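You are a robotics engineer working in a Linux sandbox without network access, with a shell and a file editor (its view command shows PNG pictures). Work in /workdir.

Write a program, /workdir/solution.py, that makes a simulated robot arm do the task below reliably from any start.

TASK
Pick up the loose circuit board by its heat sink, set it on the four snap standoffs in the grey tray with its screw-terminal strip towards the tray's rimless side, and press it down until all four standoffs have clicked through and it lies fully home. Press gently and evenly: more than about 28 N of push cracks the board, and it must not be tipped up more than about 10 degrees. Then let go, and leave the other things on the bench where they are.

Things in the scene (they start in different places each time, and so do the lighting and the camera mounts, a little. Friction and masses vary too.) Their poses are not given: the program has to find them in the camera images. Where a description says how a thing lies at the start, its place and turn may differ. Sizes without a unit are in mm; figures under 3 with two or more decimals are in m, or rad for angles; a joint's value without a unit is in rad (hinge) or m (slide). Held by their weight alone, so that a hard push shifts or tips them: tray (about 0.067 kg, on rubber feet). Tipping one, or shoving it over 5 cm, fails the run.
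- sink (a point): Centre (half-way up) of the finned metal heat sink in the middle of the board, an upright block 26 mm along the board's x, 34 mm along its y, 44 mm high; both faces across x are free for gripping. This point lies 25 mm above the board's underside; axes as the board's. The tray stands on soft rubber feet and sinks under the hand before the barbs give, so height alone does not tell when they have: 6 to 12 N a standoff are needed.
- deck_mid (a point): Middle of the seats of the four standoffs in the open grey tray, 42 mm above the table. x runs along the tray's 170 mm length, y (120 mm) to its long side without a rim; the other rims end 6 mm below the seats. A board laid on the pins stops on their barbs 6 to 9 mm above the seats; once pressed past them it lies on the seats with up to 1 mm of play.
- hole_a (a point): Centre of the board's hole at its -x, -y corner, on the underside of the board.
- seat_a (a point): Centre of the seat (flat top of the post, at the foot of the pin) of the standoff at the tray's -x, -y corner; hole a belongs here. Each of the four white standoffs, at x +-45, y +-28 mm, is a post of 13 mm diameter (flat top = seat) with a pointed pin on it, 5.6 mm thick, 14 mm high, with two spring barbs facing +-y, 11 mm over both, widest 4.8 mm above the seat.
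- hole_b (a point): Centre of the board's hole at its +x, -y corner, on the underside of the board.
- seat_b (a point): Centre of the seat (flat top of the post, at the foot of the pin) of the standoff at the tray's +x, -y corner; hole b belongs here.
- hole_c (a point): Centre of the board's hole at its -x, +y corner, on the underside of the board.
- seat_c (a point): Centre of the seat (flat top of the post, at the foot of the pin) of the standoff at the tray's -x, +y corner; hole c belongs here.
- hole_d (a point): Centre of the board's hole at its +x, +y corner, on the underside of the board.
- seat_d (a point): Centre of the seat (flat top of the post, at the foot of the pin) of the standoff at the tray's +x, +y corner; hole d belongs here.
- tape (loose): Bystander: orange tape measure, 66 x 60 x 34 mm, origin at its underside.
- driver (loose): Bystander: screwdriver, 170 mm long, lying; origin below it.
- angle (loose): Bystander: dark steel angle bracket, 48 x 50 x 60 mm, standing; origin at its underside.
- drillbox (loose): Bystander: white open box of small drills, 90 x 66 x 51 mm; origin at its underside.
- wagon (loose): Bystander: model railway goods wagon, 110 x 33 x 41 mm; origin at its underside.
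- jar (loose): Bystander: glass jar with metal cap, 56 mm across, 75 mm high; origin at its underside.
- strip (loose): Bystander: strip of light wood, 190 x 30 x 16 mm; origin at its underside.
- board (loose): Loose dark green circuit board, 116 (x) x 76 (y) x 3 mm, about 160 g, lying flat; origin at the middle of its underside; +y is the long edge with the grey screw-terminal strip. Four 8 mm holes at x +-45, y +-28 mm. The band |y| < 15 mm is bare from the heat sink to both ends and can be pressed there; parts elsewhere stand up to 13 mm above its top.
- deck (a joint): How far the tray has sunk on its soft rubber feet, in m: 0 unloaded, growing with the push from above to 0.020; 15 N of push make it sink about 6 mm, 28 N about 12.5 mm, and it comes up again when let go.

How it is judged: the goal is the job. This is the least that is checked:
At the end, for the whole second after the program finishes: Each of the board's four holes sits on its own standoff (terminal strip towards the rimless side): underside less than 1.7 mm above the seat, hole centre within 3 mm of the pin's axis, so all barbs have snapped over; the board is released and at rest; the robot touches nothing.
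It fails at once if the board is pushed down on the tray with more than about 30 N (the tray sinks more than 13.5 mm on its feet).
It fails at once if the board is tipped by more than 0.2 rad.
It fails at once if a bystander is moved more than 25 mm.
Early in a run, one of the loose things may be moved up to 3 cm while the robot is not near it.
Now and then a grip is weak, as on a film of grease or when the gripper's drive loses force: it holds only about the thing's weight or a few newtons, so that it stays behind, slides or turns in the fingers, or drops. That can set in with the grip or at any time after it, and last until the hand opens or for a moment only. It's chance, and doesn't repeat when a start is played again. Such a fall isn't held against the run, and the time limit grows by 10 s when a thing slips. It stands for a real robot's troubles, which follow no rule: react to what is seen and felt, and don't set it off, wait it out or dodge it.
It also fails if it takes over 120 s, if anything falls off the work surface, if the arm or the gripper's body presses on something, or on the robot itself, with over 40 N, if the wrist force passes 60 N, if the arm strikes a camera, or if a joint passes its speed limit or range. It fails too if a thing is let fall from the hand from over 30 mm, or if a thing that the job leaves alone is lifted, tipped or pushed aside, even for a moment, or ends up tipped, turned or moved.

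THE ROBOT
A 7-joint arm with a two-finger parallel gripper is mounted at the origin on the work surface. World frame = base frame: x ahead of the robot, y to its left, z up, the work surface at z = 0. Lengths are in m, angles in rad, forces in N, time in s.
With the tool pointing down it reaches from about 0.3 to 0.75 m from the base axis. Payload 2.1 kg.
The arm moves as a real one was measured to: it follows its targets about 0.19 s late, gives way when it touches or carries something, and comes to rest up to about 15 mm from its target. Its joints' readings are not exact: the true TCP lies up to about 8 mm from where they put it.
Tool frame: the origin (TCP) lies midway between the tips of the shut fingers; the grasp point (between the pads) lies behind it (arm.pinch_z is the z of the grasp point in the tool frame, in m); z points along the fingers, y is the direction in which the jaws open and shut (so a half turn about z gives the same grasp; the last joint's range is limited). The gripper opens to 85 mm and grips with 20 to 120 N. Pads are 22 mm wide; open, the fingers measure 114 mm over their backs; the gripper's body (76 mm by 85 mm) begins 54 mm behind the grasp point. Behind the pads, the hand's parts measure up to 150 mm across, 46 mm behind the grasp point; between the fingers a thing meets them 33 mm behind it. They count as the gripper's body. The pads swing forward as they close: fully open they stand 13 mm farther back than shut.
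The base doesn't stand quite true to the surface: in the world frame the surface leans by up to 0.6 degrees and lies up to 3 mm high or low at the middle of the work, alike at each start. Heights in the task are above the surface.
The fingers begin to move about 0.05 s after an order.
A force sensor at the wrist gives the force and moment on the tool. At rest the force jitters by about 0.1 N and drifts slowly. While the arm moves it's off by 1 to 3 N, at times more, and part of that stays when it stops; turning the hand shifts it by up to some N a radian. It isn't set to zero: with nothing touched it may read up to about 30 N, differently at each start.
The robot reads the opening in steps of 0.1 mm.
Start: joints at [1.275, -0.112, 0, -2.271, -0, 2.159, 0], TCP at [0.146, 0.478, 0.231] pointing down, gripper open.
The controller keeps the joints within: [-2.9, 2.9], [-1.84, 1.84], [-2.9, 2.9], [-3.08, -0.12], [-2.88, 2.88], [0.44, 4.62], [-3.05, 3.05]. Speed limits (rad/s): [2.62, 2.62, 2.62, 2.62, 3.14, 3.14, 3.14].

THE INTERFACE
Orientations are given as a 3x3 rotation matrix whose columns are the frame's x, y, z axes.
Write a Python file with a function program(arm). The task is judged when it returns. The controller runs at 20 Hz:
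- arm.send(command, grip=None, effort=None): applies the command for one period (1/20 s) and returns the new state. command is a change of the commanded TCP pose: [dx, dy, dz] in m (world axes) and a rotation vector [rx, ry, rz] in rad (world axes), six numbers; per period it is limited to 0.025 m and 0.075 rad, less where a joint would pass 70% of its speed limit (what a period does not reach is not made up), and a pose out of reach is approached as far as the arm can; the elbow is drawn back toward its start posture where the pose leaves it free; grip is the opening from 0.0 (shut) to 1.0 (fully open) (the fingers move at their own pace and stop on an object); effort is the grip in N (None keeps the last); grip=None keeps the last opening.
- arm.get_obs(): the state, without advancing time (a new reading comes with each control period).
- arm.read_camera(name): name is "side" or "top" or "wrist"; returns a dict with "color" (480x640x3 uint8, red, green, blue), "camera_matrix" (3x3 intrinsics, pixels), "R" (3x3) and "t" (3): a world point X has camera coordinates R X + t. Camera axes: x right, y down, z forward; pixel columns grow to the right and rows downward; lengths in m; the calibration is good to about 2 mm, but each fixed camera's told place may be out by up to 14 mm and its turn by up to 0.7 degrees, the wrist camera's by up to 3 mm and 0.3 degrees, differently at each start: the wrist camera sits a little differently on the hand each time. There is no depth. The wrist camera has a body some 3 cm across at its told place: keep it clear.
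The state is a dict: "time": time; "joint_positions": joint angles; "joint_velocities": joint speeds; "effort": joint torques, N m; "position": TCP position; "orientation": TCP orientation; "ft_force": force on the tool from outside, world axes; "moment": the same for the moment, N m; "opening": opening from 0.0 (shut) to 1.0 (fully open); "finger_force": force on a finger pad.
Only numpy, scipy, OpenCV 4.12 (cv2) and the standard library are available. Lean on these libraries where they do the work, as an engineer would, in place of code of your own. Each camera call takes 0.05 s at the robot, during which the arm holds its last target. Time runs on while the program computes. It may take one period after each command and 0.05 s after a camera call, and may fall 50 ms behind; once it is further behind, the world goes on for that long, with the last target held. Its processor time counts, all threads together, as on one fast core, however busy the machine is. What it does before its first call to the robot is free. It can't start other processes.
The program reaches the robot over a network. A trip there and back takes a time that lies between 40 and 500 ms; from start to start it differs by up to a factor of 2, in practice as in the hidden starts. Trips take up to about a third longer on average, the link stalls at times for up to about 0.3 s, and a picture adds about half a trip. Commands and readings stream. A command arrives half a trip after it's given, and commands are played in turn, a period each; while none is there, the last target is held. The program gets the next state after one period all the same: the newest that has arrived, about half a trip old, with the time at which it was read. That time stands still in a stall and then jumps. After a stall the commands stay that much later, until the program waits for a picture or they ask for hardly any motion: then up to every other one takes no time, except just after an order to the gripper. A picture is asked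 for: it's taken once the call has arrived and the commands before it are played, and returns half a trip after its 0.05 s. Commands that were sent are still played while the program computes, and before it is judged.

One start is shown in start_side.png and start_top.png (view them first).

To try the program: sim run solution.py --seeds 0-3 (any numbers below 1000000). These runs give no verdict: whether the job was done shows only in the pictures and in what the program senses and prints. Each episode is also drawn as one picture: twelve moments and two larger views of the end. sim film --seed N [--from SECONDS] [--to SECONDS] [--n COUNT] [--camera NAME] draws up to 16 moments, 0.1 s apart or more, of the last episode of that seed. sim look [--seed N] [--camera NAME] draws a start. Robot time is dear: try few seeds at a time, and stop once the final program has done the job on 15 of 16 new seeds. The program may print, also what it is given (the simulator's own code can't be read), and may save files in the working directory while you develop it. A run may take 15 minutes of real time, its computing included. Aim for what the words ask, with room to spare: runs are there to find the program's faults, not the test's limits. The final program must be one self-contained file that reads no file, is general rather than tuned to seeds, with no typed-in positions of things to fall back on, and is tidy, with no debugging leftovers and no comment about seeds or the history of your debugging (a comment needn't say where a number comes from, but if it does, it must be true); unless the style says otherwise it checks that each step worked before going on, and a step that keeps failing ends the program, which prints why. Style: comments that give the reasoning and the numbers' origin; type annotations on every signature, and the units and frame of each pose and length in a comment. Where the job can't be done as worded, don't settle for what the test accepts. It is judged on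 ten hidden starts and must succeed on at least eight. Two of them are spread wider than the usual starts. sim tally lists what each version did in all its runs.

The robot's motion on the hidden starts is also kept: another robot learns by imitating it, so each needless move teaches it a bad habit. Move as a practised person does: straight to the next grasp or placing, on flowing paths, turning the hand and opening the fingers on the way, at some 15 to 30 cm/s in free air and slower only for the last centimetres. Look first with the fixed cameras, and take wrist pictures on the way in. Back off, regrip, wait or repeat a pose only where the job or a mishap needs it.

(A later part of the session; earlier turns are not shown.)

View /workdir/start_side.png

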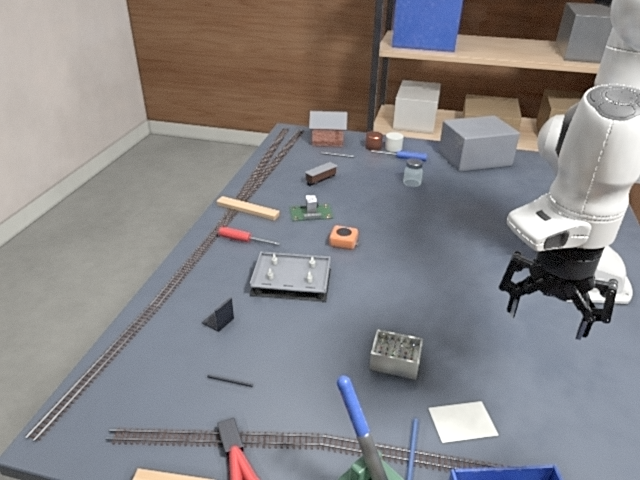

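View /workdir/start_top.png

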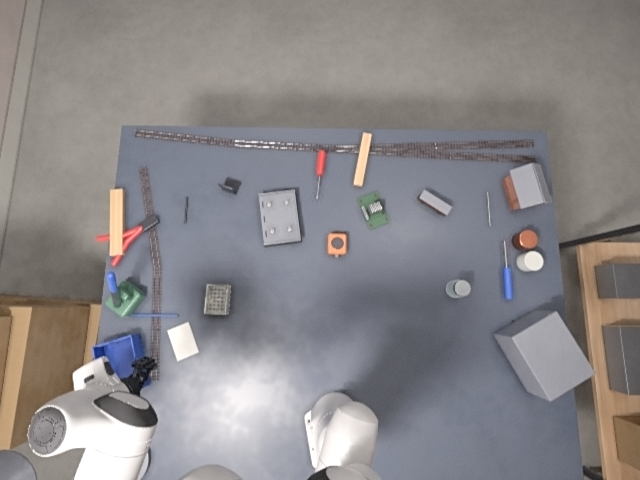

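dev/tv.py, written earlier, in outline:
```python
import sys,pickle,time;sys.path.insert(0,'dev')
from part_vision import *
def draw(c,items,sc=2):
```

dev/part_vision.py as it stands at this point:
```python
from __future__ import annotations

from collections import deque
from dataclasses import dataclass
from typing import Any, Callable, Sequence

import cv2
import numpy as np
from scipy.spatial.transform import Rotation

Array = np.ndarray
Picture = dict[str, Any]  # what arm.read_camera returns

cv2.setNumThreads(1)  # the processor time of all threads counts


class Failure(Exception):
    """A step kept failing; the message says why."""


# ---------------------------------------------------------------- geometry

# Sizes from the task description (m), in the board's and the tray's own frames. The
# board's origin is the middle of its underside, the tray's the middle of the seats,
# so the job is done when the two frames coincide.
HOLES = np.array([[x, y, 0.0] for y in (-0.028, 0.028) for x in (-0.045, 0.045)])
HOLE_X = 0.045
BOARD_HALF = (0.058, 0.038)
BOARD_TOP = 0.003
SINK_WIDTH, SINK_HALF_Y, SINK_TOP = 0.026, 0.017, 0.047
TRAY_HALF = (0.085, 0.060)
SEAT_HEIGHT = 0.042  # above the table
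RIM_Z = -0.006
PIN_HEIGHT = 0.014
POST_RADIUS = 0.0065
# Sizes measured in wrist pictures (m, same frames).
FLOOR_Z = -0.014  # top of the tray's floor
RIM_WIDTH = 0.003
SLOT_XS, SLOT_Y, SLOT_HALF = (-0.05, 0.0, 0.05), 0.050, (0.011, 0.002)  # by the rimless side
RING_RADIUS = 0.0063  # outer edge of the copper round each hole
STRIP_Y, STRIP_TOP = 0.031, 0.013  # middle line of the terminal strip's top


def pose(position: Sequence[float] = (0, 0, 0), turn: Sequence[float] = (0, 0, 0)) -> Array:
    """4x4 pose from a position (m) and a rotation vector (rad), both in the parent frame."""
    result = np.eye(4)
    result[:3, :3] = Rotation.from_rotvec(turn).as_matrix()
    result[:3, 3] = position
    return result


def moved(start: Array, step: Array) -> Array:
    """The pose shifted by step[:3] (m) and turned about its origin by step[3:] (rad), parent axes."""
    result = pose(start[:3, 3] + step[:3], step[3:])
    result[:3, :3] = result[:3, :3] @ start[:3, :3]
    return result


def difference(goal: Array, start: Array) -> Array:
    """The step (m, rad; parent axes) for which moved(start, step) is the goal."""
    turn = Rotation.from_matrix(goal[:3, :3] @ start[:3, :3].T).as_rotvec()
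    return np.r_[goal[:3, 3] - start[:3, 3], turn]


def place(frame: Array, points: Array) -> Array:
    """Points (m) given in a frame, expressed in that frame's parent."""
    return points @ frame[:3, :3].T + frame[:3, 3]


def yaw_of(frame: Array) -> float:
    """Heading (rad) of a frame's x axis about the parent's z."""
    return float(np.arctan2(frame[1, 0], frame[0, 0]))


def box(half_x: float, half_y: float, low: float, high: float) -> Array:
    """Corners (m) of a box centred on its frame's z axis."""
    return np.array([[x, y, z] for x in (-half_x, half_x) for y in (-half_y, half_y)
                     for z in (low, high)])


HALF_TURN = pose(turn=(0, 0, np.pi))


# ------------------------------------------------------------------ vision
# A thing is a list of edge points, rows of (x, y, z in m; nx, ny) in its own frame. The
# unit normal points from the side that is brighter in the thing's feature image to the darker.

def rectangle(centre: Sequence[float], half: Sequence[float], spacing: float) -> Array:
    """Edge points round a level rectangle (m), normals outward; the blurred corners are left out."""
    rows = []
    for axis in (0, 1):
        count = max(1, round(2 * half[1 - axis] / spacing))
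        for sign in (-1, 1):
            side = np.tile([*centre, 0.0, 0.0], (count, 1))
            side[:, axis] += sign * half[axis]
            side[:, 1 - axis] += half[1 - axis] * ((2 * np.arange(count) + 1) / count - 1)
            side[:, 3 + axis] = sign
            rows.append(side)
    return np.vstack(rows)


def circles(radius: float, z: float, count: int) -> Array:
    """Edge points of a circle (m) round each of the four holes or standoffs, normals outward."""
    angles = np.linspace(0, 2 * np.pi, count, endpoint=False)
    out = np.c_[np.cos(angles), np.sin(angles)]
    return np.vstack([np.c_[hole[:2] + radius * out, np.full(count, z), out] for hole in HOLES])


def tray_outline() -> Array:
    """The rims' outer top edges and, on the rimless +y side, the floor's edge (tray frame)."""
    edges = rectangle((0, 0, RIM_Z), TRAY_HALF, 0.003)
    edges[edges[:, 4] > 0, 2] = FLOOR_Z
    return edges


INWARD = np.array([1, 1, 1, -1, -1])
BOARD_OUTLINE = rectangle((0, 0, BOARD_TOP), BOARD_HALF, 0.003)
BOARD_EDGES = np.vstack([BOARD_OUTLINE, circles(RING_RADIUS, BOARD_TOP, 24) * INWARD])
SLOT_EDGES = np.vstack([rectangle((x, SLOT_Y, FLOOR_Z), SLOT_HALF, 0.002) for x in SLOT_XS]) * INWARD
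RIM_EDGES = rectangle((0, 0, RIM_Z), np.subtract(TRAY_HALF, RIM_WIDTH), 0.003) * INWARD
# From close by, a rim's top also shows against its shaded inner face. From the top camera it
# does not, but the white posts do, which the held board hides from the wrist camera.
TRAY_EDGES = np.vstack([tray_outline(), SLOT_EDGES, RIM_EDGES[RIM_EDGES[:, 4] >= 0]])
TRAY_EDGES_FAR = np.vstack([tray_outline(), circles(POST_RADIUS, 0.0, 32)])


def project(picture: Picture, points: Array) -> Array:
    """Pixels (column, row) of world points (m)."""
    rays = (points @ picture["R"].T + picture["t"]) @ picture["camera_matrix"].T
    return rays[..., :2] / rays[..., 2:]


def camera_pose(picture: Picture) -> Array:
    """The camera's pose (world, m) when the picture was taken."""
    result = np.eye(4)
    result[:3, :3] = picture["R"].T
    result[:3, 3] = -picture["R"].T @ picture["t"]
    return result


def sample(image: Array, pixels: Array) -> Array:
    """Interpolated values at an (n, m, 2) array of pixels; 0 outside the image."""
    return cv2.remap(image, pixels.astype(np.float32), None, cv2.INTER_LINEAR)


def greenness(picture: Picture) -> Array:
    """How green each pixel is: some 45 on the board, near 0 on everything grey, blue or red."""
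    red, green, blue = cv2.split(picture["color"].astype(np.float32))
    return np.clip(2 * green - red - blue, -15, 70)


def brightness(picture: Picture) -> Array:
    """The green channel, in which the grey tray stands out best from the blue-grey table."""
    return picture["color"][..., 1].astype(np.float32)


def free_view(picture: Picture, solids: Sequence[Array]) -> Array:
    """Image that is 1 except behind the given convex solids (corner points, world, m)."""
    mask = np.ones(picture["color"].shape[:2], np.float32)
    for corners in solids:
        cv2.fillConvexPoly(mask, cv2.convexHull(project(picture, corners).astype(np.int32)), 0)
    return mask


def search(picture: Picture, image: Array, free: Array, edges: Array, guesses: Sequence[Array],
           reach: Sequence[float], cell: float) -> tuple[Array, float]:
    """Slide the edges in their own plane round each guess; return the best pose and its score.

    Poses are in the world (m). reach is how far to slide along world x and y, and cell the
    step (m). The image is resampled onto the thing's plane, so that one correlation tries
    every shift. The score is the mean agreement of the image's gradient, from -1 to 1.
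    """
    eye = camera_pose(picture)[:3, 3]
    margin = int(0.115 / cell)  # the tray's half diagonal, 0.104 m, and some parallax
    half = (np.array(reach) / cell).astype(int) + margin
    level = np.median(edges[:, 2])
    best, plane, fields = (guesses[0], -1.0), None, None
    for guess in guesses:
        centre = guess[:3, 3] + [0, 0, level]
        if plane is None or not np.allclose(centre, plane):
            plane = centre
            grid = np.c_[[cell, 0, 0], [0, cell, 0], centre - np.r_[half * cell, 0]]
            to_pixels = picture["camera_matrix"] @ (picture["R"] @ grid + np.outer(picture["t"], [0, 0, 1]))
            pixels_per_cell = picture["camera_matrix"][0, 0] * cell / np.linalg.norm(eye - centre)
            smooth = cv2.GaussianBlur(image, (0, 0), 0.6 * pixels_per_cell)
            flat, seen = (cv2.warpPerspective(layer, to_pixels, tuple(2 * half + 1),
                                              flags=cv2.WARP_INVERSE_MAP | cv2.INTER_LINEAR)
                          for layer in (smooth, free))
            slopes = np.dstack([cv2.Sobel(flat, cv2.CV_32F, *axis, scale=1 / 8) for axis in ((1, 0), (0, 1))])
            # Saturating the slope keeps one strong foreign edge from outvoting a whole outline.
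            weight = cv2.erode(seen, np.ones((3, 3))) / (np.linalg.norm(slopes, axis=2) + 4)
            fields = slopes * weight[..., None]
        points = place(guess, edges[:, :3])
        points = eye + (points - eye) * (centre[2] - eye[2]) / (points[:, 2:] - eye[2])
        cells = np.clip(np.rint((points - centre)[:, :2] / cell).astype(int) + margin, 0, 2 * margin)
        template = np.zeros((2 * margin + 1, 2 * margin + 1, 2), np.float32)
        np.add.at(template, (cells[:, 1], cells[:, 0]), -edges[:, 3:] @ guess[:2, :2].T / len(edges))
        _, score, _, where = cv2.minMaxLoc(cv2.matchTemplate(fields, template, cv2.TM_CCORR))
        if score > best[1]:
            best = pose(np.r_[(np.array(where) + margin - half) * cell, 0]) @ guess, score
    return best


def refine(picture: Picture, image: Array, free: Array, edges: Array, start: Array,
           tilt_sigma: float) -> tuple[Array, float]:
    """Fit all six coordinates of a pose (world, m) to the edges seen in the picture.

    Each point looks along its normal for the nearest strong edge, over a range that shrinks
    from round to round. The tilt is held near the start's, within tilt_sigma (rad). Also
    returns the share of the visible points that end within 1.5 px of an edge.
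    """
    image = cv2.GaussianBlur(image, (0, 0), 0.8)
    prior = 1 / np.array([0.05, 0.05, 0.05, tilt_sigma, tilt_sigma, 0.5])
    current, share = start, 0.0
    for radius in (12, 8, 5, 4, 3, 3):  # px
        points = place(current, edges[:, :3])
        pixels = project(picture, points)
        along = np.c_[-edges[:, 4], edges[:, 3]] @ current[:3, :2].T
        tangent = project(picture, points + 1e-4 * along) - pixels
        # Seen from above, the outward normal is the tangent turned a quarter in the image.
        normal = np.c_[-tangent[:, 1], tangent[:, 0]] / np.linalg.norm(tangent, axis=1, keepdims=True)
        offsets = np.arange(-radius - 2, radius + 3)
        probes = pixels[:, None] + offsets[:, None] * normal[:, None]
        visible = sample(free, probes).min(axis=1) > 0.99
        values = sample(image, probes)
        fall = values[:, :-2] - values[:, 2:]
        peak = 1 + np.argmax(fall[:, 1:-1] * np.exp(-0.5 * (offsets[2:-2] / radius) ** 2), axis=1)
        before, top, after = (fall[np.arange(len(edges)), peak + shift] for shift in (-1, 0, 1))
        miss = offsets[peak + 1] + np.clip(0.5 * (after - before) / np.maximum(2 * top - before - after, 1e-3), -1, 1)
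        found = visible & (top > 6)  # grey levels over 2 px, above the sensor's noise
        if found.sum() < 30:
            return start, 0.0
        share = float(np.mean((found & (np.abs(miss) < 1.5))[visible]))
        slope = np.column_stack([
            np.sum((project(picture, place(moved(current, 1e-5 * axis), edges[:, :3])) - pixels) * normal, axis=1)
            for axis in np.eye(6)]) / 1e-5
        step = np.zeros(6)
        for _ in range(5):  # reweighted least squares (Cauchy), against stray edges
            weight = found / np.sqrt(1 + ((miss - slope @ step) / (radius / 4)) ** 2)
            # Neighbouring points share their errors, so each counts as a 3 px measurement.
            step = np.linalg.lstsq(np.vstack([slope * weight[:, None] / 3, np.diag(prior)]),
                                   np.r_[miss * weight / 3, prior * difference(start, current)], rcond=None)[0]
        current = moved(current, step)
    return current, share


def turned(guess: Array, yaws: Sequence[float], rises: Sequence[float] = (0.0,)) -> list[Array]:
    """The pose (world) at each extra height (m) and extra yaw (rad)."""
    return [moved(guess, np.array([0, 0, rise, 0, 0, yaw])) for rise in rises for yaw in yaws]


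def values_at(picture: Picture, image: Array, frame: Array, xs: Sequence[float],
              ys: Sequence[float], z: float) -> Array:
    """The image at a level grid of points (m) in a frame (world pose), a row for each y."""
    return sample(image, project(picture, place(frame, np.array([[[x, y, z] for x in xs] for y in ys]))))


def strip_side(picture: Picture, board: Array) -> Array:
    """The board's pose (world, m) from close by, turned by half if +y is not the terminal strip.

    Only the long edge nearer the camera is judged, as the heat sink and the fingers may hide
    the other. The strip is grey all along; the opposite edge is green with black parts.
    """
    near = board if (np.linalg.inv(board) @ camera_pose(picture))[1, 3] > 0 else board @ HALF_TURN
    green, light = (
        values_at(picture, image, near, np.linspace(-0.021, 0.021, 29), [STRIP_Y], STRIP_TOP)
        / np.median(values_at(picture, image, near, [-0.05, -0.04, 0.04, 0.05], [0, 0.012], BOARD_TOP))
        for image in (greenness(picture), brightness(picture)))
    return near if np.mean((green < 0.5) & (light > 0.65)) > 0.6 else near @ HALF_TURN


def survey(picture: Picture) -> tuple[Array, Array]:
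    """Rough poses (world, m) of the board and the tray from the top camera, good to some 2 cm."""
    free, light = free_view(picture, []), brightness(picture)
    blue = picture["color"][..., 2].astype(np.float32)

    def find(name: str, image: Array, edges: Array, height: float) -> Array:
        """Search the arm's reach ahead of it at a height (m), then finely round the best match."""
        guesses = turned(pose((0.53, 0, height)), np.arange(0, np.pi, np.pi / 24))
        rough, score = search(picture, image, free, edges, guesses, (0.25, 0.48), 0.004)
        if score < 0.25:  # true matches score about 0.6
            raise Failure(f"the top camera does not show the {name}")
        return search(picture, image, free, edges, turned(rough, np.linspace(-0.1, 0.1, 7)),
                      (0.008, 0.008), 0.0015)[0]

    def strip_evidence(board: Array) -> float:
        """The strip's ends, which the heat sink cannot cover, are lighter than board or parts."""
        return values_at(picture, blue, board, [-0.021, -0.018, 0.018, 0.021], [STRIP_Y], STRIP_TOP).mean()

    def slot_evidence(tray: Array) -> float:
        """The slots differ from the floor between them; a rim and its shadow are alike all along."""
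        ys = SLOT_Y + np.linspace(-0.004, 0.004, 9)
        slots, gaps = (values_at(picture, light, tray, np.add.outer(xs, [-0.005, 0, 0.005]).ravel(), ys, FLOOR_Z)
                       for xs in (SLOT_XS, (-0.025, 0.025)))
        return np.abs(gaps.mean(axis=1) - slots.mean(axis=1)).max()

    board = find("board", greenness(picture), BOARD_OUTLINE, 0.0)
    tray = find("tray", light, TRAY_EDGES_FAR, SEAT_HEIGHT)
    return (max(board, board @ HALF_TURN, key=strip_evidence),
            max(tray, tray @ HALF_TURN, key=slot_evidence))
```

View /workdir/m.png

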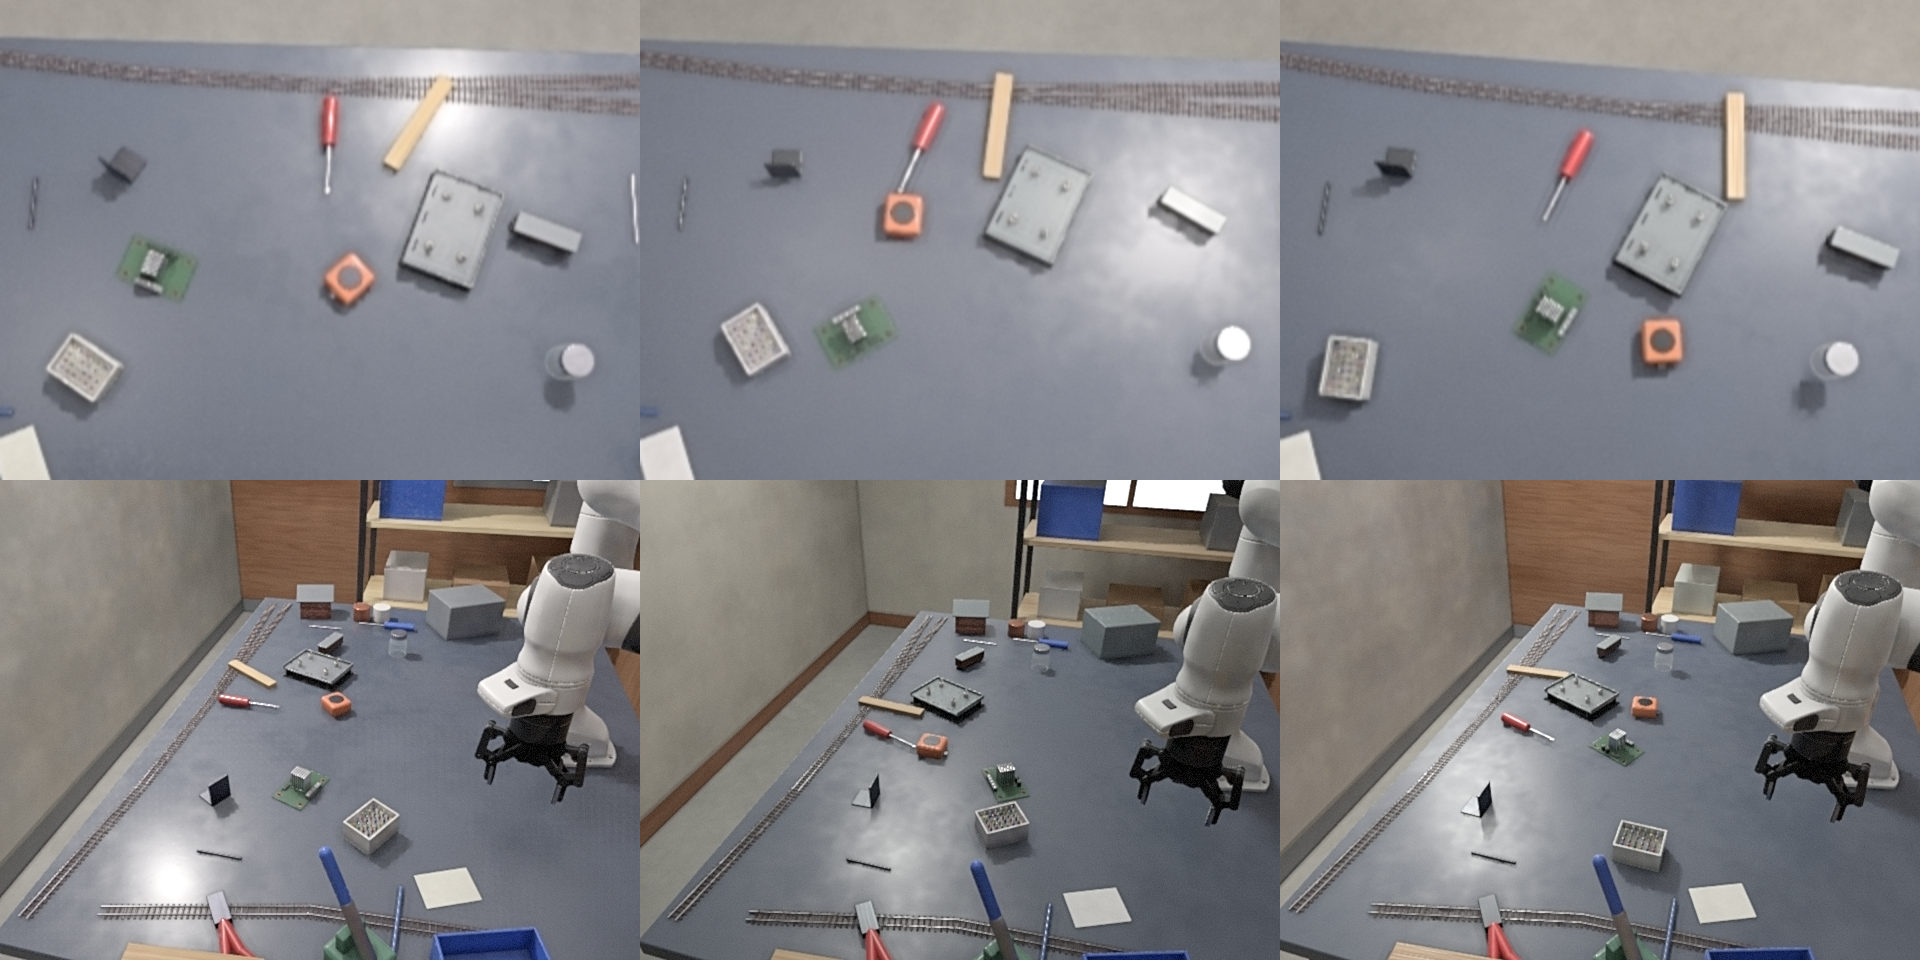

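```bash
cd /workdir; cat > dev/tt2.py <<'E'
from tv import *
import part_vision as pv
def feat(c,k,hp):
    g=brightness(c)+k*np.clip(cv2.GaussianBlur(greenness(c),(0,0),.8),-15,15)
    return g-hp*cv2.GaussianBlur(g,(0,0),5)
S=[s for s in range(60) if s!=52];C={s:pickle.load(open(f'looks/c_{s}.pkl','rb')) for s in S}
G=turned(pose((0.53, 0, .042)), np.arange(0, np.pi, np.pi / 24))
tr={}
for k,hp,n in ((4,0,16),(0,0,32),(0,1,32),(2,1,16),(4,1,16),(4,1,32),(8,1,16),(4,0,8)):
    E=np.vstack([tray_outline(), circles(POST_RADIUS, 0.0, n)]);out=[]
    for s in S:
        c=C[s];f=feat(c,k,hp)
        if s not in tr: tr[s]=search(c,f,free_view(c,[]),E,G,(.25,.48),.004)[0]
        a=search(c,f,free_view(c,[]),E,[T@pose()for T in turned(tr[s],[-.13,0,.13])],(.012,.012),.004)[1]
        b=search(c,f,free_view(c,[place(tr[s],box(.1,.075,-.04,.01))]),E,G,(.25,.48),.004)[1]
        out.append((a/b,a,b,s))
    out.sort();print(k,hp,n,np.array(out[:4]).ravel(),np.median(np.array(out),0)[:3])
E
python3 dev/tt2.py
```

```text
4 0 16 [ 1.2   0.39  0.32 23.    1.48  0.51  0.35 15.    1.54  0.62  0.4  41.    1.59  0.6   0.38 30.  ] [2.14 0.73 0.33]
0 0 32 [ 1.    0.27  0.27 23.    1.14  0.34  0.29 15.    1.3   0.37  0.28 28.    1.43  0.45  0.32 30.  ] [2.52 0.66 0.26]
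0 1 32 [ 1.07  0.25  0.23 23.    1.11  0.29  0.26 15.    1.19  0.33  0.27 28.    1.5   0.35  0.23 30.  ] [2.48 0.63 0.24]
2 1 16 [ 1.18  0.33  0.28 23.    1.27  0.42  0.33 28.    1.44  0.38  0.26 15.    1.74  0.65  0.37 53.  ] [2.44 0.67 0.27]
4 1 16 [ 1.24  0.34  0.27 23.    1.31  0.47  0.36 28.    1.57  0.42  0.27 15.    1.72  0.66  0.38 53.  ] [2.25 0.67 0.28]
4 1 32 [ 1.07  0.31  0.29 15.    1.17  0.39  0.34 28.    1.23  0.28  0.23 23.    1.53  0.41  0.27 27.  ] [2.34 0.63 0.26]
8 1 16 [ 1.13  0.37  0.32 23.    1.42  0.54  0.38 28.    1.58  0.47  0.3  27.    1.59  0.47  0.29 15.  ] [2.12 0.68 0.3 ]
4 0 8 [ 1.47  0.52  0.36 23.    1.51  0.69  0.46 41.    1.59  0.59  0.37 34.    1.6   0.67  0.42 30.  ] [2.01 0.76 0.37]
```

```bash
cd /workdir; cat > dev/tt3.py <<'E'
from tv import *
def feat(c,k,sg,lo,hi,w,gb):
    r,g,b=cv2.split(c['color'].astype('f4'))
    ch=(2*g-r-b) if not gb else (g-b)*1.5-(r-g)*.5
    return w*g+k*np.clip(cv2.GaussianBlur(ch,(0,0),sg),lo,hi)
S=[s for s in range(60) if s!=52];C={s:pickle.load(open(f'looks/c_{s}.pkl','rb')) for s in S}
G=turned(pose((0.53, 0, .042)), np.arange(0, np.pi, np.pi / 24))
tr={}
for k,sg,lo,hi,w,gb,n in ((4,.8,-15,15,1,0,8),(4,.8,-15,15,0,0,1),(4,.8,-15,15,1,0,1),(2,.8,-15,15,.5,0,8),(1.5,.8,-15,15,.25,0,8),(3,.8,-40,15,.5,1,8),(1.5,.8,-40,15,.25,1,8),(1.5,.8,-40,15,0,1,1)):
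    E=np.vstack([tray_outline(), circles(POST_RADIUS, 0.0, n)]);out=[]
    for s in S:
        c=C[s];f=feat(c,k,sg,lo,hi,w,gb)
        if s not in tr: tr[s]=search(c,f,free_view(c,[]),E,G,(.25,.48),.004)[0]
        a=search(c,f,free_view(c,[]),E,[T@pose()for T in turned(tr[s],[-.13,0,.13])],(.012,.012),.004)[1]
        b=search(c,f,free_view(c,[place(tr[s],box(.1,.075,-.04,.01))]),E,G,(.25,.48),.004)[1]
        out.append((a/b,a,b,s))
    out.sort();print(k,sg,lo,hi,w,gb,n,np.array(out[:4]).ravel(),np.median(np.array(out),0)[:3])
E
python3 dev/tt3.py
```

```text
4 0.8 -15 15 1 0 8 [ 1.45  0.52  0.36 23.    1.51  0.69  0.45 41.    1.59  0.59  0.37 34.    1.6   0.67  0.42 30.  ] [2.01 0.76 0.37]
4 0.8 -15 15 0 0 1 [ 0.21  0.08  0.4   5.    0.44  0.18  0.41 12.    0.46  0.18  0.4  20.    0.47  0.19  0.41 27.  ] [1.1  0.47 0.41]
4 0.8 -15 15 1 0 1 [ 1.49  0.76  0.51 41.    1.5   0.65  0.43 34.    1.53  0.75  0.49 55.    1.54  0.74  0.48 30.  ] [1.88 0.81 0.42]
2 0.8 -15 15 0.5 0 8 [ 1.57  0.46  0.29 23.    1.6   0.49  0.31 34.    1.66  0.54  0.32 28.    1.67  0.54  0.32 25.  ] [2.13 0.66 0.31]
1.5 0.8 -15 15 0.25 0 8 [ 1.41  0.38  0.27 23.    1.5   0.4   0.27 27.    1.5   0.43  0.29 25.    1.51  0.42  0.28 34.  ] [1.91 0.55 0.28]
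3 0.8 -40 15 0.5 1 8 [ 1.47  0.52  0.35 23.    1.6   0.74  0.46  1.    1.65  0.76  0.46 43.    1.68  0.65  0.39 41.  ] [1.97 0.72 0.36]
1.5 0.8 -40 15 0.25 1 8 [ 1.44  0.43  0.3  23.    1.56  0.6   0.38  1.    1.58  0.46  0.29 46.    1.62  0.48  0.3  34.  ] [1.94 0.6  0.3 ]
1.5 0.8 -40 15 0 1 1 [ 0.57  0.25  0.43  1.    0.59  0.2   0.34 49.    0.61  0.22  0.36  5.    0.67  0.23  0.34 25.  ] [1.1  0.4  0.35]
```

```bash
cd /workdir; python3 - <<'E'
s=open('dev/part_vision.py').read()
s=s.replace("circles(POST_RADIUS, 0.0, 32)","circles(POST_RADIUS, 0.0, 8)")
s=s.replace('''def free_view(''','''def trayness(picture: Picture) -> Array:
    """Brightness mixed with hue: glare can make the table as bright as the tray, but not as green."""
    return 0.5 * brightness(picture) + 2 * np.minimum(cv2.GaussianBlur(greenness(picture), (0, 0), 0.8), 15)


def free_view(''')
s=s.replace('find("tray", light,','find("tray", trayness(picture),')
s+='''

def gripper_solids(tool: Array, gap: float) -> list[Array]:
    """Boxes (corners, world, m) round the fingers and their links, at a tool pose and jaw gap (m)."""
    back = 0.013 * (gap / MAX_GAP) ** 2  # the pads swing back as they open
    fingers = [box(0.0125, 0.007, -0.045, 0.002) + [0, side * (gap / 2 + 0.006), -back] for side in (-1, 1)]
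    links = box(0.019, 0.08, -0.09, -0.042 - back)
    return [place(tool, solid) for solid in (*fingers, links)]


def board_solids(board: Array) -> list[Array]:
    """Boxes (corners, world, m) round the heat sink, the strip and the plate, 1 mm oversize."""
    return [place(board, solid) for solid in (
        box(SINK_WIDTH / 2 + 0.001, SINK_HALF_Y + 0.001, BOARD_TOP, SINK_TOP),
        box(0.026, 0.006, BOARD_TOP, STRIP_TOP) + [0, STRIP_Y, 0],
        box(*np.add(BOARD_HALF, 0.001), 0, BOARD_TOP))]


def find_board(picture: Picture, gripper: list[Array], guesses: list[Array], reach: float) -> Array | None:
    """The board's pose (world, m) in a wrist picture, within reach (m) of a guess, or None."""
    image = greenness(picture)
    board, _ = search(picture, image, free_view(picture, gripper), BOARD_EDGES, guesses,
                      (reach, reach), 0.002 if reach < 0.1 else 0.003)
    for _ in range(2):  # the second round starts from the board's true tilt
        free = free_view(picture, gripper + board_solids(board)[:1])
        board, share = refine(picture, image, free, BOARD_EDGES, board, tilt_sigma=0.2)
    return strip_side(picture, board) if share > 0.7 else None


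def find_tray(picture: Picture, solids: list[Array], guess: Array, rough: bool) -> Array | None:
    """The tray's pose (world, m) in a wrist picture, or None; a rough guess may be 4 cm out."""
    free, light = free_view(picture, solids), brightness(picture)
    if not rough:
        tray, share = refine(picture, light, free, TRAY_EDGES, guess, tilt_sigma=0.02)
        if share > 0.8:
            return tray

    def fit(start: Array) -> tuple[Array, float]:
        """Best pose round a start, and its share of matched edges; heights allow for the arm's error."""
        guesses = turned(start, np.linspace(-0.09, 0.09, 7), np.linspace(-0.008, 0.008, 5))
        near, _ = search(picture, trayness(picture), free, TRAY_EDGES, guesses, (0.045, 0.045), 0.0015)
        return refine(picture, light, free, TRAY_EDGES, near, tilt_sigma=0.03)

    tray, share = fit(guess)
    if share < 0.8:  # the guess may have the rimless side the wrong way round
        other, other_share = fit(guess @ HALF_TURN)
        if other_share > share + 0.15:
            tray, share = other, other_share
    return tray if share > 0.5 else None
'''
s=s.replace("POST_RADIUS = 0.0065\n","POST_RADIUS = 0.0065\nMAX_GAP = 0.085  # between the open jaws\n")
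open('dev/part_vision.py','w').write(s)
E
cat > dev/part_motion.py <<'E'


# ------------------------------------------------------------------ the arm

PERIOD = 0.05  # s
# Modified Denavit-Hartenberg rows (a in m, d in m, alpha in rad) of a Franka arm. With the
# TCP 0.2804 m along the last axis they reproduce the reported TCP pose.
LINKS = [(0, 0.333, 0), (0, 0, -np.pi / 2), (0, 0.316, np.pi / 2), (0.0825, 0, np.pi / 2),
         (-0.0825, 0.384, -np.pi / 2), (0, 0, np.pi / 2), (0.088, 0, np.pi / 2)]
FLANGE_Z, TCP_Z = 0.107, 0.2804  # m along the last axis
# The arm acts like springs and dampers at the joints and at the flange, with dry friction in
# the joints. These values reproduce logged slow moves to about half a millimetre.
JOINT_SPRING = np.array([40, 30, 50, 25, 35, 25, 10])  # N m / rad
JOINT_DAMPER = np.array([4, 6, 5, 5, 3, 2, 1])  # N m s / rad
FLANGE_SPRING = np.repeat([400, 15], 3)  # N / m, N m / rad
FLANGE_DAMPER = np.repeat([37, 2], 3)  # N s / m, N m s / rad
FRICTION = np.array([0.77, 1.05, 0.94, 0.65, 0.88, 0.71, 0.34])  # N m
BIAS = np.array([-0.31, 0.87, 0.74, -0.51, -0.39, -0.08, 0.10])  # N m, steady
ELBOW_PULL = 0.03 * np.array([0, 1, 1, 1, 1, 1, 0])  # per period, towards the start posture
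LAST_JOINT_RANGE = 2.8  # rad; 3.05 less room for the elbow's swing


def jacobians(joints: Array) -> tuple[Array, Array, Array]:
    """TCP pose (world, m) and the 6x7 Jacobians of the TCP and the flange, at joint angles (rad)."""
    frame, axes, origins = np.eye(4), np.zeros((7, 3)), np.zeros((7, 3))
    for index, ((a, d, alpha), angle) in enumerate(zip(LINKS, joints)):
        ca, sa, c, s = np.cos(alpha), np.sin(alpha), np.cos(angle), np.sin(angle)
        frame = frame @ np.array([[c, -s, 0, a], [s * ca, c * ca, -sa, -sa * d],
                                  [s * sa, c * sa, ca, ca * d], [0, 0, 0, 1]])
        axes[index], origins[index] = frame[:3, 2], frame[:3, 3]
    at_tcp, at_flange = (np.r_[np.cross(axes, origins[6] + z * axes[6] - origins).T, axes.T]
                         for z in (TCP_Z, FLANGE_Z))
    frame[:3, 3] += TCP_Z * axes[6]
    return frame, at_tcp, at_flange


def last_joint(tool: Array) -> float:
    """About the last joint's angle (rad) at a tool pose (world) that points down."""
    return float((np.arctan2(tool[1, 3], tool[0, 3]) - yaw_of(tool) + np.pi) % (2 * np.pi) - np.pi)


POINTING_DOWN = pose(turn=(np.pi, 0, 0))


def path_coordinates(tool: Array) -> Array:
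    """A tool pose as position (world, m), tilt (rotation vector, rad) and yaw (rad).

    The yaw is unwrapped as the last joint is, so that a straight line between two sets of
    coordinates turns the hand the way round that the joint allows.
    """
    yaw = np.arctan2(tool[1, 3], tool[0, 3]) - last_joint(tool)
    return np.r_[difference(tool, pose(turn=(0, 0, yaw)) @ POINTING_DOWN), yaw]


def path_pose(coordinates: Array) -> Array:
    """The tool pose (world, m) for a set of path coordinates."""
    return moved(pose(turn=(0, 0, coordinates[6])) @ POINTING_DOWN, coordinates[:6])


def travel_time(start: Array, goal: Array, speed: float) -> float:
    """Time (s) between two tool poses (world) at a speed (m/s), or longer if the turn needs it."""
    step = path_coordinates(goal) - path_coordinates(start)
    # The controller passes 1.5 rad/s for the hand and 2.2 rad/s for the last joint.
    return max(np.linalg.norm(step[:3]) / speed, np.linalg.norm(step[3:]) / 1.3,
               abs(last_joint(goal) - last_joint(start)) / 1.7, PERIOD)


class Hand:
    """Drives the TCP along wanted poses, aiming beside them by what friction and load take up."""

    def __init__(self, arm: Any) -> None:
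        self.arm = arm
        self.state = arm.get_obs()
        self.wanted = self.tool  # pose (world, m) where the TCP should be
        self.target = self.tool  # pose (world, m) that the controller has been sent
        self.trim = np.zeros(6)  # m, rad (world axes): the model's error at the last picture
        self.posture = self.state["joint_positions"].copy()  # rad
        self.joints = self.posture.copy()  # rad, for the wanted pose
        self.sliding = np.zeros(7)  # which way each joint last moved, -1 to 1
        self.load = np.zeros(6)  # N, N m (world axes) that the TCP is to exert
        self.gap_order, self.effort = MAX_GAP, 40.0  # m, N
        # A picture's pose is that of its moment. Taken at rest, it gives the camera's mount.
        self.tool_in_camera = np.linalg.inv(camera_pose(arm.read_camera("wrist"))) @ self.tool

    @property
    def tool(self) -> Array:
        """The newest reading of the TCP's pose (world, m)."""
        result = pose(self.state["position"])
        result[:3, :3] = self.state["orientation"]
        return result

    @property
    def gap(self) -> float:
        """The newest reading of the gap between the jaws (m)."""
        return self.state["opening"] * MAX_GAP

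    def step(self, wanted: Array) -> None:
        """Spend one period going to a wanted TCP pose (world, m) close to the last."""
        self.wanted = wanted
        aim = moved(wanted, self.trim)
        reached, at_tcp, at_flange = jacobians(self.joints)
        inverse = np.linalg.pinv(at_tcp)
        pull = ELBOW_PULL * (self.posture - self.joints)
        change = pull + inverse @ (difference(aim, reached) - at_tcp @ pull)
        self.joints = self.joints + change
        # Friction is taken to reverse over 2 mrad of travel, and in no less than four periods.
        self.sliding = np.clip(self.sliding + np.clip(change / 0.001, -0.5, 0.5), -1, 1)
        spring = np.diag(JOINT_SPRING) + at_flange.T * FLANGE_SPRING @ at_flange
        damper = np.diag(JOINT_DAMPER) + at_flange.T * FLANGE_DAMPER @ at_flange
        # Only part of the damping is made up, which shortens the lag without overshoot.
        torque = FRICTION * self.sliding - BIAS + at_tcp.T @ self.load + 0.5 * damper @ change / PERIOD
        command = difference(moved(aim, at_tcp @ np.linalg.solve(spring, torque)), self.target)
        # Kept just inside the controller's limits, so that self.target stays true.
        command /= max(1, np.linalg.norm(command[:3]) / 0.024, np.linalg.norm(command[3:]) / 0.073)
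        self.target = moved(self.target, command)
        self.state = self.arm.send(command, grip=self.gap_order / MAX_GAP, effort=self.effort)

    def travel(self, legs: Sequence[tuple[Array, float]], ease: float = 0.5,
               watch: Callable[[], None] = lambda: None) -> None:
        """Pass through legs of (TCP pose in the world, speed in m/s) and stop at the last.

        The straight legs are smoothed over the time ease (s), which rounds the start, the
        corners and the stop. watch is called after every period.
        """
        rows, start = [path_coordinates(self.wanted)[None]], self.wanted
        for goal, speed in legs:
            count = int(np.ceil(travel_time(start, goal, speed) / PERIOD))
            rows.append(np.linspace(rows[-1][-1], path_coordinates(goal), count + 1)[1:])
            start = goal
        window = np.hanning(round(ease / PERIOD) + 2)[1:-1]
        padded = np.pad(np.vstack(rows), ((len(window) - 2, len(window) - 1), (0, 0)), mode="edge")
        for coordinates in np.apply_along_axis(np.convolve, 0, padded, window / window.sum(), "valid"):
            self.step(path_pose(coordinates))
            watch()

    def hold(self, until: Callable[[], bool], limit: float) -> bool:
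        """Stay put until a condition holds, for at most limit (s); tell whether it did."""
        for _ in range(round(limit / PERIOD)):
            self.step(self.wanted)
            if until():
                return True
        return False

    def look(self) -> tuple[Picture, Array, list[Array]]:
        """A wrist picture, with the TCP's pose and the gripper's solids (world, m) at that moment."""
        picture = self.arm.read_camera("wrist")
        self.state = self.arm.get_obs()
        tool = camera_pose(picture) @ self.tool_in_camera
        return picture, tool, gripper_solids(tool, self.gap)

    def retrim(self) -> None:
        """Standing free after a picture: go on from where the arm is, with its miss as the trim."""
        self.trim = self.trim + difference(self.wanted, self.tool)
        self.wanted = self.tool
E
cat > dev/part_task.py <<'E'


# ------------------------------------------------------------------ the job
GRASP_Z = 0.011
GRASPS = [pose((0, 0, GRASP_Z), (0, 0, yaw)) @ POINTING_DOWN for yaw in (np.pi / 2, -np.pi / 2)]
CARRY_HEIGHT = 0.085
BOARD_WEIGHT = 1.6
def raised(frame: Array, height: float) -> Array:
    return pose((0, 0, height)) @ frame
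def level(frame: Array) -> Array:
    return pose(frame[:3, 3], (0, 0, yaw_of(frame)))
def choose_grasp(hand, board, tray):
    def cost(grasp):
        pick, put = board @ grasp, tray @ grasp
        beyond = max(abs(last_joint(pick)), abs(last_joint(put))) > LAST_JOINT_RANGE
        return 100 * beyond + travel_time(hand.wanted, pick, 0.3) + travel_time(pick, put, 0.3)
    return min(GRASPS, key=cost)
def sag(push): return max(0,(push-3)/2000)
def program(arm):
    hand = Hand(arm)
    board, tray = survey(arm.read_camera("top"))
    print('survey',show(board),show(tray))
    grasp = choose_grasp(hand, board, tray)
    hand.gap_order = 0.06
    hand.travel([(raised(board @ grasp, 0.08), 0.3)], 0.7)
    picture, tool, gripper = hand.look()
    print('miss',difference(hand.tool,hand.wanted)*1e3)
    hand.retrim()
    board = find_board(picture, gripper, turned(board, np.linspace(-.15,.15,7),(0,)), 0.06)
    print('board',show(board))
    tray[2,3]=board[2,3]+SEAT_HEIGHT
    grasp = choose_grasp(hand, board, tray)
    hand.travel([(board @ pose((0,0,.055)) @ grasp, 0.12),(board @ grasp, 0.1)])
    hand.gap_order, hand.effort = 0, 100
    hand.hold(lambda: hand.gap < 0.028, 2)
    print('grasp miss',difference(hand.tool,hand.wanted)*1e3,hand.gap)
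    hand.load[2] = BOARD_WEIGHT
    hand.travel([(raised(board @ grasp, CARRY_HEIGHT), 0.2),(raised(tray @ grasp, CARRY_HEIGHT-SEAT_HEIGHT), 0.3)],.6)
    for rough in (True, False):
        picture, tool, gripper = hand.look()
        print('miss',difference(hand.tool,hand.wanted)*1e3)
        hand.retrim()
        board = find_board(picture, gripper, turned(tool @ np.linalg.inv(grasp), (-.04,0,.04)), 0.012)
        grasp = np.linalg.inv(board) @ tool
        tray = find_tray(picture, gripper + board_solids(board), tray, rough)
        print('grasp',show(grasp),'tray',show(tray),'rel',show(np.linalg.inv(tray)@board))
        if rough: hand.travel([(tray @ pose((0,0,.021)) @ grasp, 0.08)],.4)
    zero=hand.state['ft_force'].copy();m0=hand.state['moment'].copy()
    def rep(tag):
        B=np.linalg.inv(tray)@hand.tool@np.linalg.inv(grasp);F=tray[:3,:3].T@(hand.state['ft_force']-zero)
        h=place(B,np.array([[HOLE_X,0,0],[-HOLE_X,0,0]]))[:,2]+sag(F[2])
        print(tag,'%.2f'%hand.state['time'],'F',F,'M',tray[:3,:3].T@(hand.state['moment']-m0),'h',h*1e3,'B',show(B),'gap %.1f'%(hand.gap*1e3))
    def shot():
        picture, tool, gripper = hand.look();rep('shot')
        b = find_board(picture, gripper, turned(tool @ np.linalg.inv(grasp), (-.04,0,.04)), 0.012)
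        t = find_tray(picture, gripper + board_solids(b), raised(tray,-sag(hand.state['ft_force'][2]-zero[2])), False)
        print('   SEEN',place(np.linalg.inv(t)@b,HOLES)[:,2]*1e3,show(np.linalg.inv(t)@b),'tray',show(np.linalg.inv(tray)@t),'grasp',show(np.linalg.inv(b)@tool))
    hand.travel([(tray @ pose((0,0,.018)) @ grasp, 0.015),(tray @ pose((0,0,.007)) @ grasp, 0.025)],.3)
    cur=np.array([.007,.007,0,0])
    def ramp(goal,T):
        nonlocal cur
        for i,x in enumerate(np.linspace(cur,goal,int(T*20)+1)[1:]):
            hp,hm,push,c=x
            w=tray@pose((0,0,(hp+hm)/2-sag(push)),(0,(hm-hp)/.09,0))@grasp
            f=-push*tray[:3,2];hand.load=np.r_[f+[0,0,BOARD_WEIGHT],np.cross(place(tray,np.array([c,0,0]))-w[:3,3],f)]
            hand.step(w)
            if i%4==0: rep('%4.1f %3.0f'%(push,c*1e3))
        cur=np.array(goal)
    ramp([.006,.007,3,.042],.4);shot()
    ramp([0,.008,12,.042],1.6);ramp([0,.008,20,.042],2);ramp(cur,.4);shot()
    ramp([0,0,12,-.048],1.6);ramp([0,0,20,-.048],2);ramp(cur,.4);shot()
    ramp([0,0,1.6,0],1);ramp(cur,.2);shot()
    hand.gap_order=.05;hand.hold(lambda:hand.gap>.04,2);shot()
    hand.travel([(raised(hand.wanted,.07),.15)]);shot() if False else None
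E
cat > dev/wrap.py <<'E'


import pickle
np.set_printoptions(precision=1,suppress=True,linewidth=220)
def show(T): return np.r_[T[:3,3]*1e3,T[2,:2]*1e3,yaw_of(T)*1e3]
_program=program
class Rec:
    def __init__(s,arm): s.arm=arm;s.log=[];s.pics=[];s.pinch_z=arm.pinch_z
    def get_obs(s): return s.arm.get_obs()
    def send(s,c,grip=None,effort=None):
        o=s.arm.send(c,grip,effort);s.log.append(dict(o,cmd=np.array(c),grip=grip,wanted=HAND[0].wanted,target=HAND[0].target,load=HAND[0].load.copy(),trim=HAND[0].trim));return o
    def read_camera(s,n):
        c=s.arm.read_camera(n);s.pics.append(dict(c,obs=s.arm.get_obs(),name=n,i=len(s.log)));return c
HAND=[];_init=Hand.__init__
def _i(s,arm): HAND[:]=[s];_init(s,arm)
Hand.__init__=_i
def program(arm):
    r=Rec(arm)
    try: _program(r)
    finally:
        f='/workdir/data/%s_%d.pkl'%(TAG,int(abs(r.pics[1]['t'][0])*1e6));print(f)
        pickle.dump(dict(log=r.log,pics=r.pics),open(f,'wb'))
E
cat dev/part_vision.py dev/part_motion.py dev/part_task.py dev/wrap.py > dev/try.py; echo 'TAG="a"' >> dev/try.py
sim run dev/try.py --seeds 1
```

```text
seed 1: ran (26.72 s, 0.38 s of it while the program computed)
  peaks (forces smoothed over 0.04 s; joint_speed as a share of its limit): {'wrist_N': 18.18, 'joint_speed': 0.38}
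  printed:
    survey [463.5 -58.5   0.    0.    0.   97.6] [503.5 258.5  42.    0.    0.  392.7]
    miss [ 0.2  0.1 -0.9  3.4  4.   0.7]
    board [480.4 -79.    4.5  19.1 -10.1  63.3]
    grasp miss [-0.3  1.   0.2 -0.9 -1.3 -0.9] 0.02473360655737705
    miss [-2.2  5.9 -0.4  2.   1.2 -0.7]
    grasp [  -1.5    0.2   11.2   -1.6    5.2 1568. ] tray [521.2 242.   46.8  19.2 -11.2 385.3] rel [ -8.6  27.5  43.8 -22.9  15.4  10.2]
    miss [ 2.5 -8.5 -1.1 -3.4  0.3 -2. ]
    grasp [  -1.5    0.3   11.1   -0.9    7.8 1567.3] tray [521.2 242.5  46.6  23.5 -13.2 386.2] rel [-1.1 -8.5 21.9 -8.7 -1.5 -1.8]
     0.4   5 11.72 F [-0.3  0.3 -0.2] M [ 0.  0. -0.] h [17.  16.8] B [ 0.3  3.4 16.9  1.8  0.1  1. ] gap 24.7
     1.9  26 11.93 F [-0.2 -0.9  1.1] M [-0.3  0.1  0.1] h [11.6 11.6] B [ 0.1  2.3 11.6  1.   0.  -0.8] gap 24.7
    shot 12.57 F [ 0.2 -0.9  2.9] M [-0.4 -0.   0.1] h [6.7 7.8] B [ -0.5   0.3   7.2 -13.   -1.9  -0.4] gap 24.7
       SEEN [9.1 8.1 9.4 8.4] [  0.1   0.6   8.8 -11.    5.9  -0.4] tray [-0.6  0.3 -0.   4.9 -0.6 -1.1] grasp [  -1.5    0.3   10.9   -7.3    7.2 1567.1]
     3.3  42 12.61 F [-0.1 -0.9  3.2] M [-0.4  0.   0.1] h [6.6 7.8] B [ -0.4   0.3   7.1 -13.4  -1.9  -0.2] gap 24.7
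     4.4  42 12.81 F [-0.  -0.6  2.5] M [-0.4 -0.1  0. ] h [6.5 7.8] B [ -0.4   0.3   7.2 -14.3  -2.    0.1] gap 24.7
     5.5  42 12.99 F [ 0.1 -0.8  2.6] M [-0.4 -0.1  0. ] h [6.5 7.8] B [ -0.4   0.3   7.1 -14.5  -2.    0.1] gap 24.7
     6.7  42 13.18 F [-0.2 -0.1  4.1] M [-0.2 -0.1  0. ] h [6.6 8.4] B [ -0.4   0.2   7.  -20.   -2.6   0.3] gap 24.7
     7.8  42 13.37 F [0.1 0.6 5.2] M [ 0.1 -0.2  0. ] h [6.6 9.2] B [ -0.4   0.1   6.8 -28.1  -3.4   0.3] gap 24.7
     8.9  42 13.61 F [-0.3  0.2  6.5] M [ 0.  -0.2  0. ] h [6.  9.6] B [ -0.4   0.    6.1 -39.6  -4.2   0.3] gap 24.7
    10.0  42 13.82 F [-0.  -0.2  7.4] M [-0.1 -0.2 -0. ] h [ 5.5 10. ] B [ -0.4   0.    5.5 -49.6  -4.2   0.3] gap 24.7
    11.2  42 13.99 F [-0.2 -0.1  8.9] M [-0.1 -0.2 -0. ] h [ 5.4 10.6] B [ -0.3   0.    5.1 -58.1  -4.3   0.3] gap 24.7
    12.2  42 14.21 F [-0.3 -0.2 10.7] M [-0.2 -0.2 -0. ] h [ 5.2 11.4] B [ -0.3   0.    4.4 -68.6  -4.3   0.3] gap 24.7
    13.0  42 14.40 F [-0.8 -0.1 11.7] M [-0.2 -0.2 -0. ] h [ 4.6 11.7] B [ -0.3   0.    3.8 -77.9  -4.2   0.3] gap 24.7
    13.8  42 14.59 F [-0.8 -0.2 12.6] M [-0.2 -0.   0. ] h [ 4.  11.8] B [ -0.3   0.1   3.1 -87.   -4.3   0.2] gap 24.7
    14.6  42 14.78 F [-0.3 -1.  12.1] M [-0.1 -0.2  0. ] h [-0.7  7.8] B [ -0.9  -0.   -1.  -93.6  -3.3   1.2] gap 24.7
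    15.4  42 15.03 F [-1.3 -0.8 13.2] M [-0.2  0.   0. ] h [-0.6  7.9] B [ -0.9  -0.   -1.5 -94.2  -2.8   1.3] gap 24.7
    16.2  42 15.22 F [-0.8 -0.6 13.3] M [-0.2 -0.1  0. ] h [-0.7  7.8] B [ -0.9  -0.   -1.6 -94.4  -2.5   1.4] gap 24.7
    17.0  42 15.42 F [-0.5 -0.8 14.3] M [-0.2 -0.2  0. ] h [-0.7  7.8] B [ -1.   -0.   -2.1 -94.5  -2.2   1.4] gap 24.7
    17.8  42 15.62 F [-0.8 -0.7 14.8] M [-0.1 -0.2  0. ] h [-0.9  7.7] B [ -1.   -0.   -2.5 -94.7  -2.    1.4] gap 24.7
    18.6  42 15.78 F [-0.8 -0.5 15.3] M [-0.1 -0.2  0. ] h [-1.   7.5] B [ -1.   -0.   -2.9 -94.8  -1.8   1.4] gap 24.7
    19.4  42 15.97 F [-1.  -0.5 16.4] M [-0.1 -0.2  0. ] h [-0.9  7.6] B [ -1.1  -0.   -3.3 -94.9  -1.6   1.4] gap 24.7
    20.0  42 16.20 F [-1.1 -0.5 17.4] M [-0.1 -0.2  0. ] h [-0.9  7.7] B [ -1.1  -0.   -3.8 -95.   -1.5   1.4] gap 24.7
    20.0  42 16.41 F [-0.9 -0.7 18.3] M [-0.1 -0.2  0.1] h [-0.9  7.6] B [ -1.2  -0.   -4.3 -95.1  -1.5   1.4] gap 24.7
    shot 16.98 F [-1.  -0.5 19.2] M [-0.1 -0.2  0.1] h [-0.9  7.6] B [ -1.2  -0.   -4.7 -95.2  -1.5   1.5] gap 24.7
       SEEN [ 7.7 -0.8  8.1 -0.5] [  0.2   0.    3.6 -94.9   6.6   2.6] tray [-1.2 -0.  -8.2  3.2 -1.8 -1.8] grasp [  -1.6    0.3   10.9   -7.3    4.3 1568.2]
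    19.8  39 17.07 F [-1.  -0.5 19.1] M [-0.1 -0.2  0. ] h [-1.   7.6] B [ -1.2  -0.   -4.7 -95.2  -1.5   1.5] gap 24.7
    18.8  28 17.24 F [-0.8 -0.4 19.1] M [-0.1 -0.2  0. ] h [-1.   7.6] B [ -1.2  -0.   -4.7 -95.2  -1.5   1.5] gap 24.7
    17.8  17 17.48 F [-2.1 -0.3 19.6] M [-0.   0.3  0. ] h [-0.8  7.7] B [ -1.1  -0.1  -4.9 -94.3  -2.1   1.8] gap 24.7
    16.8   5 17.66 F [-0.6  0.3 18.1] M [ 0.1  0.2 -0. ] h [-0.9  6.6] B [ -1.1  -0.   -4.7 -83.3  -4.5   3.3] gap 24.7
    15.8  -6 17.88 F [ 0.6  0.3 17.3] M [ 0.1  0.3 -0. ] h [-0.2  6.3] B [ -1.    0.   -4.2 -72.6  -7.1   3.5] gap 24.7
    14.8 -17 18.05 F [ 0.3  0.4 16.6] M [0.1 0.5 0. ] h [-0.1  5.7] B [ -0.9   0.1  -4.  -64.4  -7.7   3.1] gap 24.7
    13.8 -28 18.24 F [-0.7 -0.9 12.2] M [-0.2  0.2  0. ] h [-1.6  3.2] B [ -0.8   0.2  -3.8 -53.7  -7.2   2.7] gap 24.7
    12.8 -40 18.47 F [-2.8 -0.3 14. ] M [0.3 0.1 0. ] h [-0.8  2.1] B [ -0.8   0.3  -4.9 -31.6  -5.3   2.8] gap 24.7
    12.2 -48 18.67 F [-2.  -0.5 12.4] M [0.2 0.2 0. ] h [-0.5  1.2] B [ -0.6   0.4  -4.3 -19.3  -4.4   2.8] gap 24.7
    13.0 -48 18.89 F [-1.2 -0.4 12.1] M [0.2 0.5 0. ] h [0.1 0.9] B [-0.6  0.4 -4.  -9.1 -3.9  2.4] gap 24.7
    13.8 -48 19.08 F [-0.4 -0.7 11.4] M [0.2 0.6 0. ] h [0.4 0.6] B [-0.6  0.5 -3.7 -2.2 -3.5  2. ] gap 24.7
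    14.6 -48 19.29 F [-0.1 -0.5 11.6] M [0.2 0.6 0. ] h [0.5 0.6] B [-0.6  0.5 -3.8 -1.4 -3.5  1.8] gap 24.7
    15.4 -48 19.48 F [-0.2 -0.7 12.3] M [0.2 0.7 0. ] h [0.6 0.7] B [-0.7  0.5 -4.  -1.  -3.4  1.8] gap 24.7
    16.2 -48 19.65 F [-0.3 -0.4 13.7] M [0.2 0.7 0.1] h [0.4 0.5] B [-0.7  0.5 -4.9 -1.  -3.4  1.9] gap 24.7
    17.0 -48 19.88 F [-0.4 -0.6 14.3] M [0.2 0.8 0. ] h [0.4 0.5] B [-0.7  0.5 -5.2 -1.  -3.4  1.9] gap 24.7
    17.8 -48 20.07 F [-0.6 -0.6 15.1] M [0.2 0.8 0.1] h [0.3 0.4] B [-0.7  0.5 -5.7 -1.  -3.4  1.9] gap 24.7
    18.6 -48 20.28 F [-0.5 -0.5 15.8] M [0.2 0.8 0.1] h [0.2 0.3] B [-0.8  0.5 -6.1 -1.1 -3.3  1.9] gap 24.7
    19.4 -48 20.48 F [-0.2 -0.6 16.4] M [0.1 0.9 0.1] h [0.1 0.2] B [-0.8  0.5 -6.6 -1.1 -3.3  1.9] gap 24.7
    20.0 -48 20.61 F [-0.3 -0.8 17.2] M [0.1 0.9 0.1] h [0.2 0.3] B [-0.8  0.5 -6.9 -1.1 -3.3  1.9] gap 24.7
    20.0 -48 20.88 F [-0.7 -1.  18.4] M [0.1 0.9 0.1] h [0.2 0.3] B [-0.8  0.5 -7.4 -1.2 -3.3  1.9] gap 24.7
    shot 21.48 F [-0.5 -0.9 19.3] M [0.1 1.  0.1] h [0.2 0.3] B [-0.8  0.6 -7.9 -1.2 -3.3  2. ] gap 24.7
       SEEN [ 0.5 -0.4  1.   0.1] [ 0.4  0.   0.3 -9.9  8.9  3.7] tray [-1.3  0.6 -7.9  4.9 -0.1 -1.3] grasp [  -1.5    0.3   10.8  -13.    11.7 1566.8]
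    19.1 -46 21.51 F [-0.6 -1.  19.3] M [0.1 1.  0.1] h [0.2 0.3] B [-0.8  0.6 -7.9 -1.2 -3.3  2. ] gap 24.7
    15.4 -36 21.75 F [-0.5 -0.9 19.3] M [0.1 1.  0.1] h [0.2 0.3] B [-0.8  0.6 -7.9 -1.2 -3.3  2. ] gap 24.7
    11.7 -26 21.95 F [-0.4 -0.9 19. ] M [0.1 1.  0.1] h [0.1 0.2] B [-0.8  0.6 -7.9 -1.1 -3.3  1.9] gap 24.7
     8.0 -17 22.16 F [ 0.5  0.1 13.4] M [0.3 0.6 0. ] h [0.1 0.2] B [-0.7  0.5 -5.  -1.1 -3.4  1.8] gap 24.7
     4.4  -7 22.35 F [ 0.5  0.2 10.5] M [ 0.3  0.3 -0. ] h [0.6 0.7] B [-0.7  0.4 -3.1 -1.1 -3.5  1.8] gap 24.7
     1.6   0 22.48 F [0.8 0.4 8.2] M [ 0.3  0.3 -0. ] h [0.6 0.7] B [-0.6  0.4 -2.  -1.  -3.6  1.7] gap 24.7
    shot 23.12 F [0.7 0.7 0.5] M [ 0.1  0.  -0. ] h [0.6 0.7] B [-0.4  0.4  0.7 -0.5 -3.7  1.7] gap 24.7
       SEEN [0.9 0.4 1.2 0.8] [ 0.3 -0.1  0.8 -5.4  6.8  2.6] tray [-0.8  0.5  0.   5.5 -0.3 -1.6] grasp [  -1.5    0.3   10.9  -11.     7.1 1568.1]
    shot 24.15 F [0.1 0.3 1.3] M [ 0.  0. -0.] h [2.7 2.5] B [ 0.3  0.4  2.6  2.2 -3.5  1.7] gap 50.0
       SEEN [ 0.5 -0.7  1.1 -0.1] [  0.1  -0.1   0.2 -13.6  10.9   1.7] tray [-0.8  0.5  0.   5.2  0.2 -1. ] grasp [  -0.6    0.5   13.4  -15.5   18.4 1568.4]
    /workdir/data/a_81787.pkl
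seed 1 drawn, picture: /workdir/pics/film_4_1.png
1 run
```

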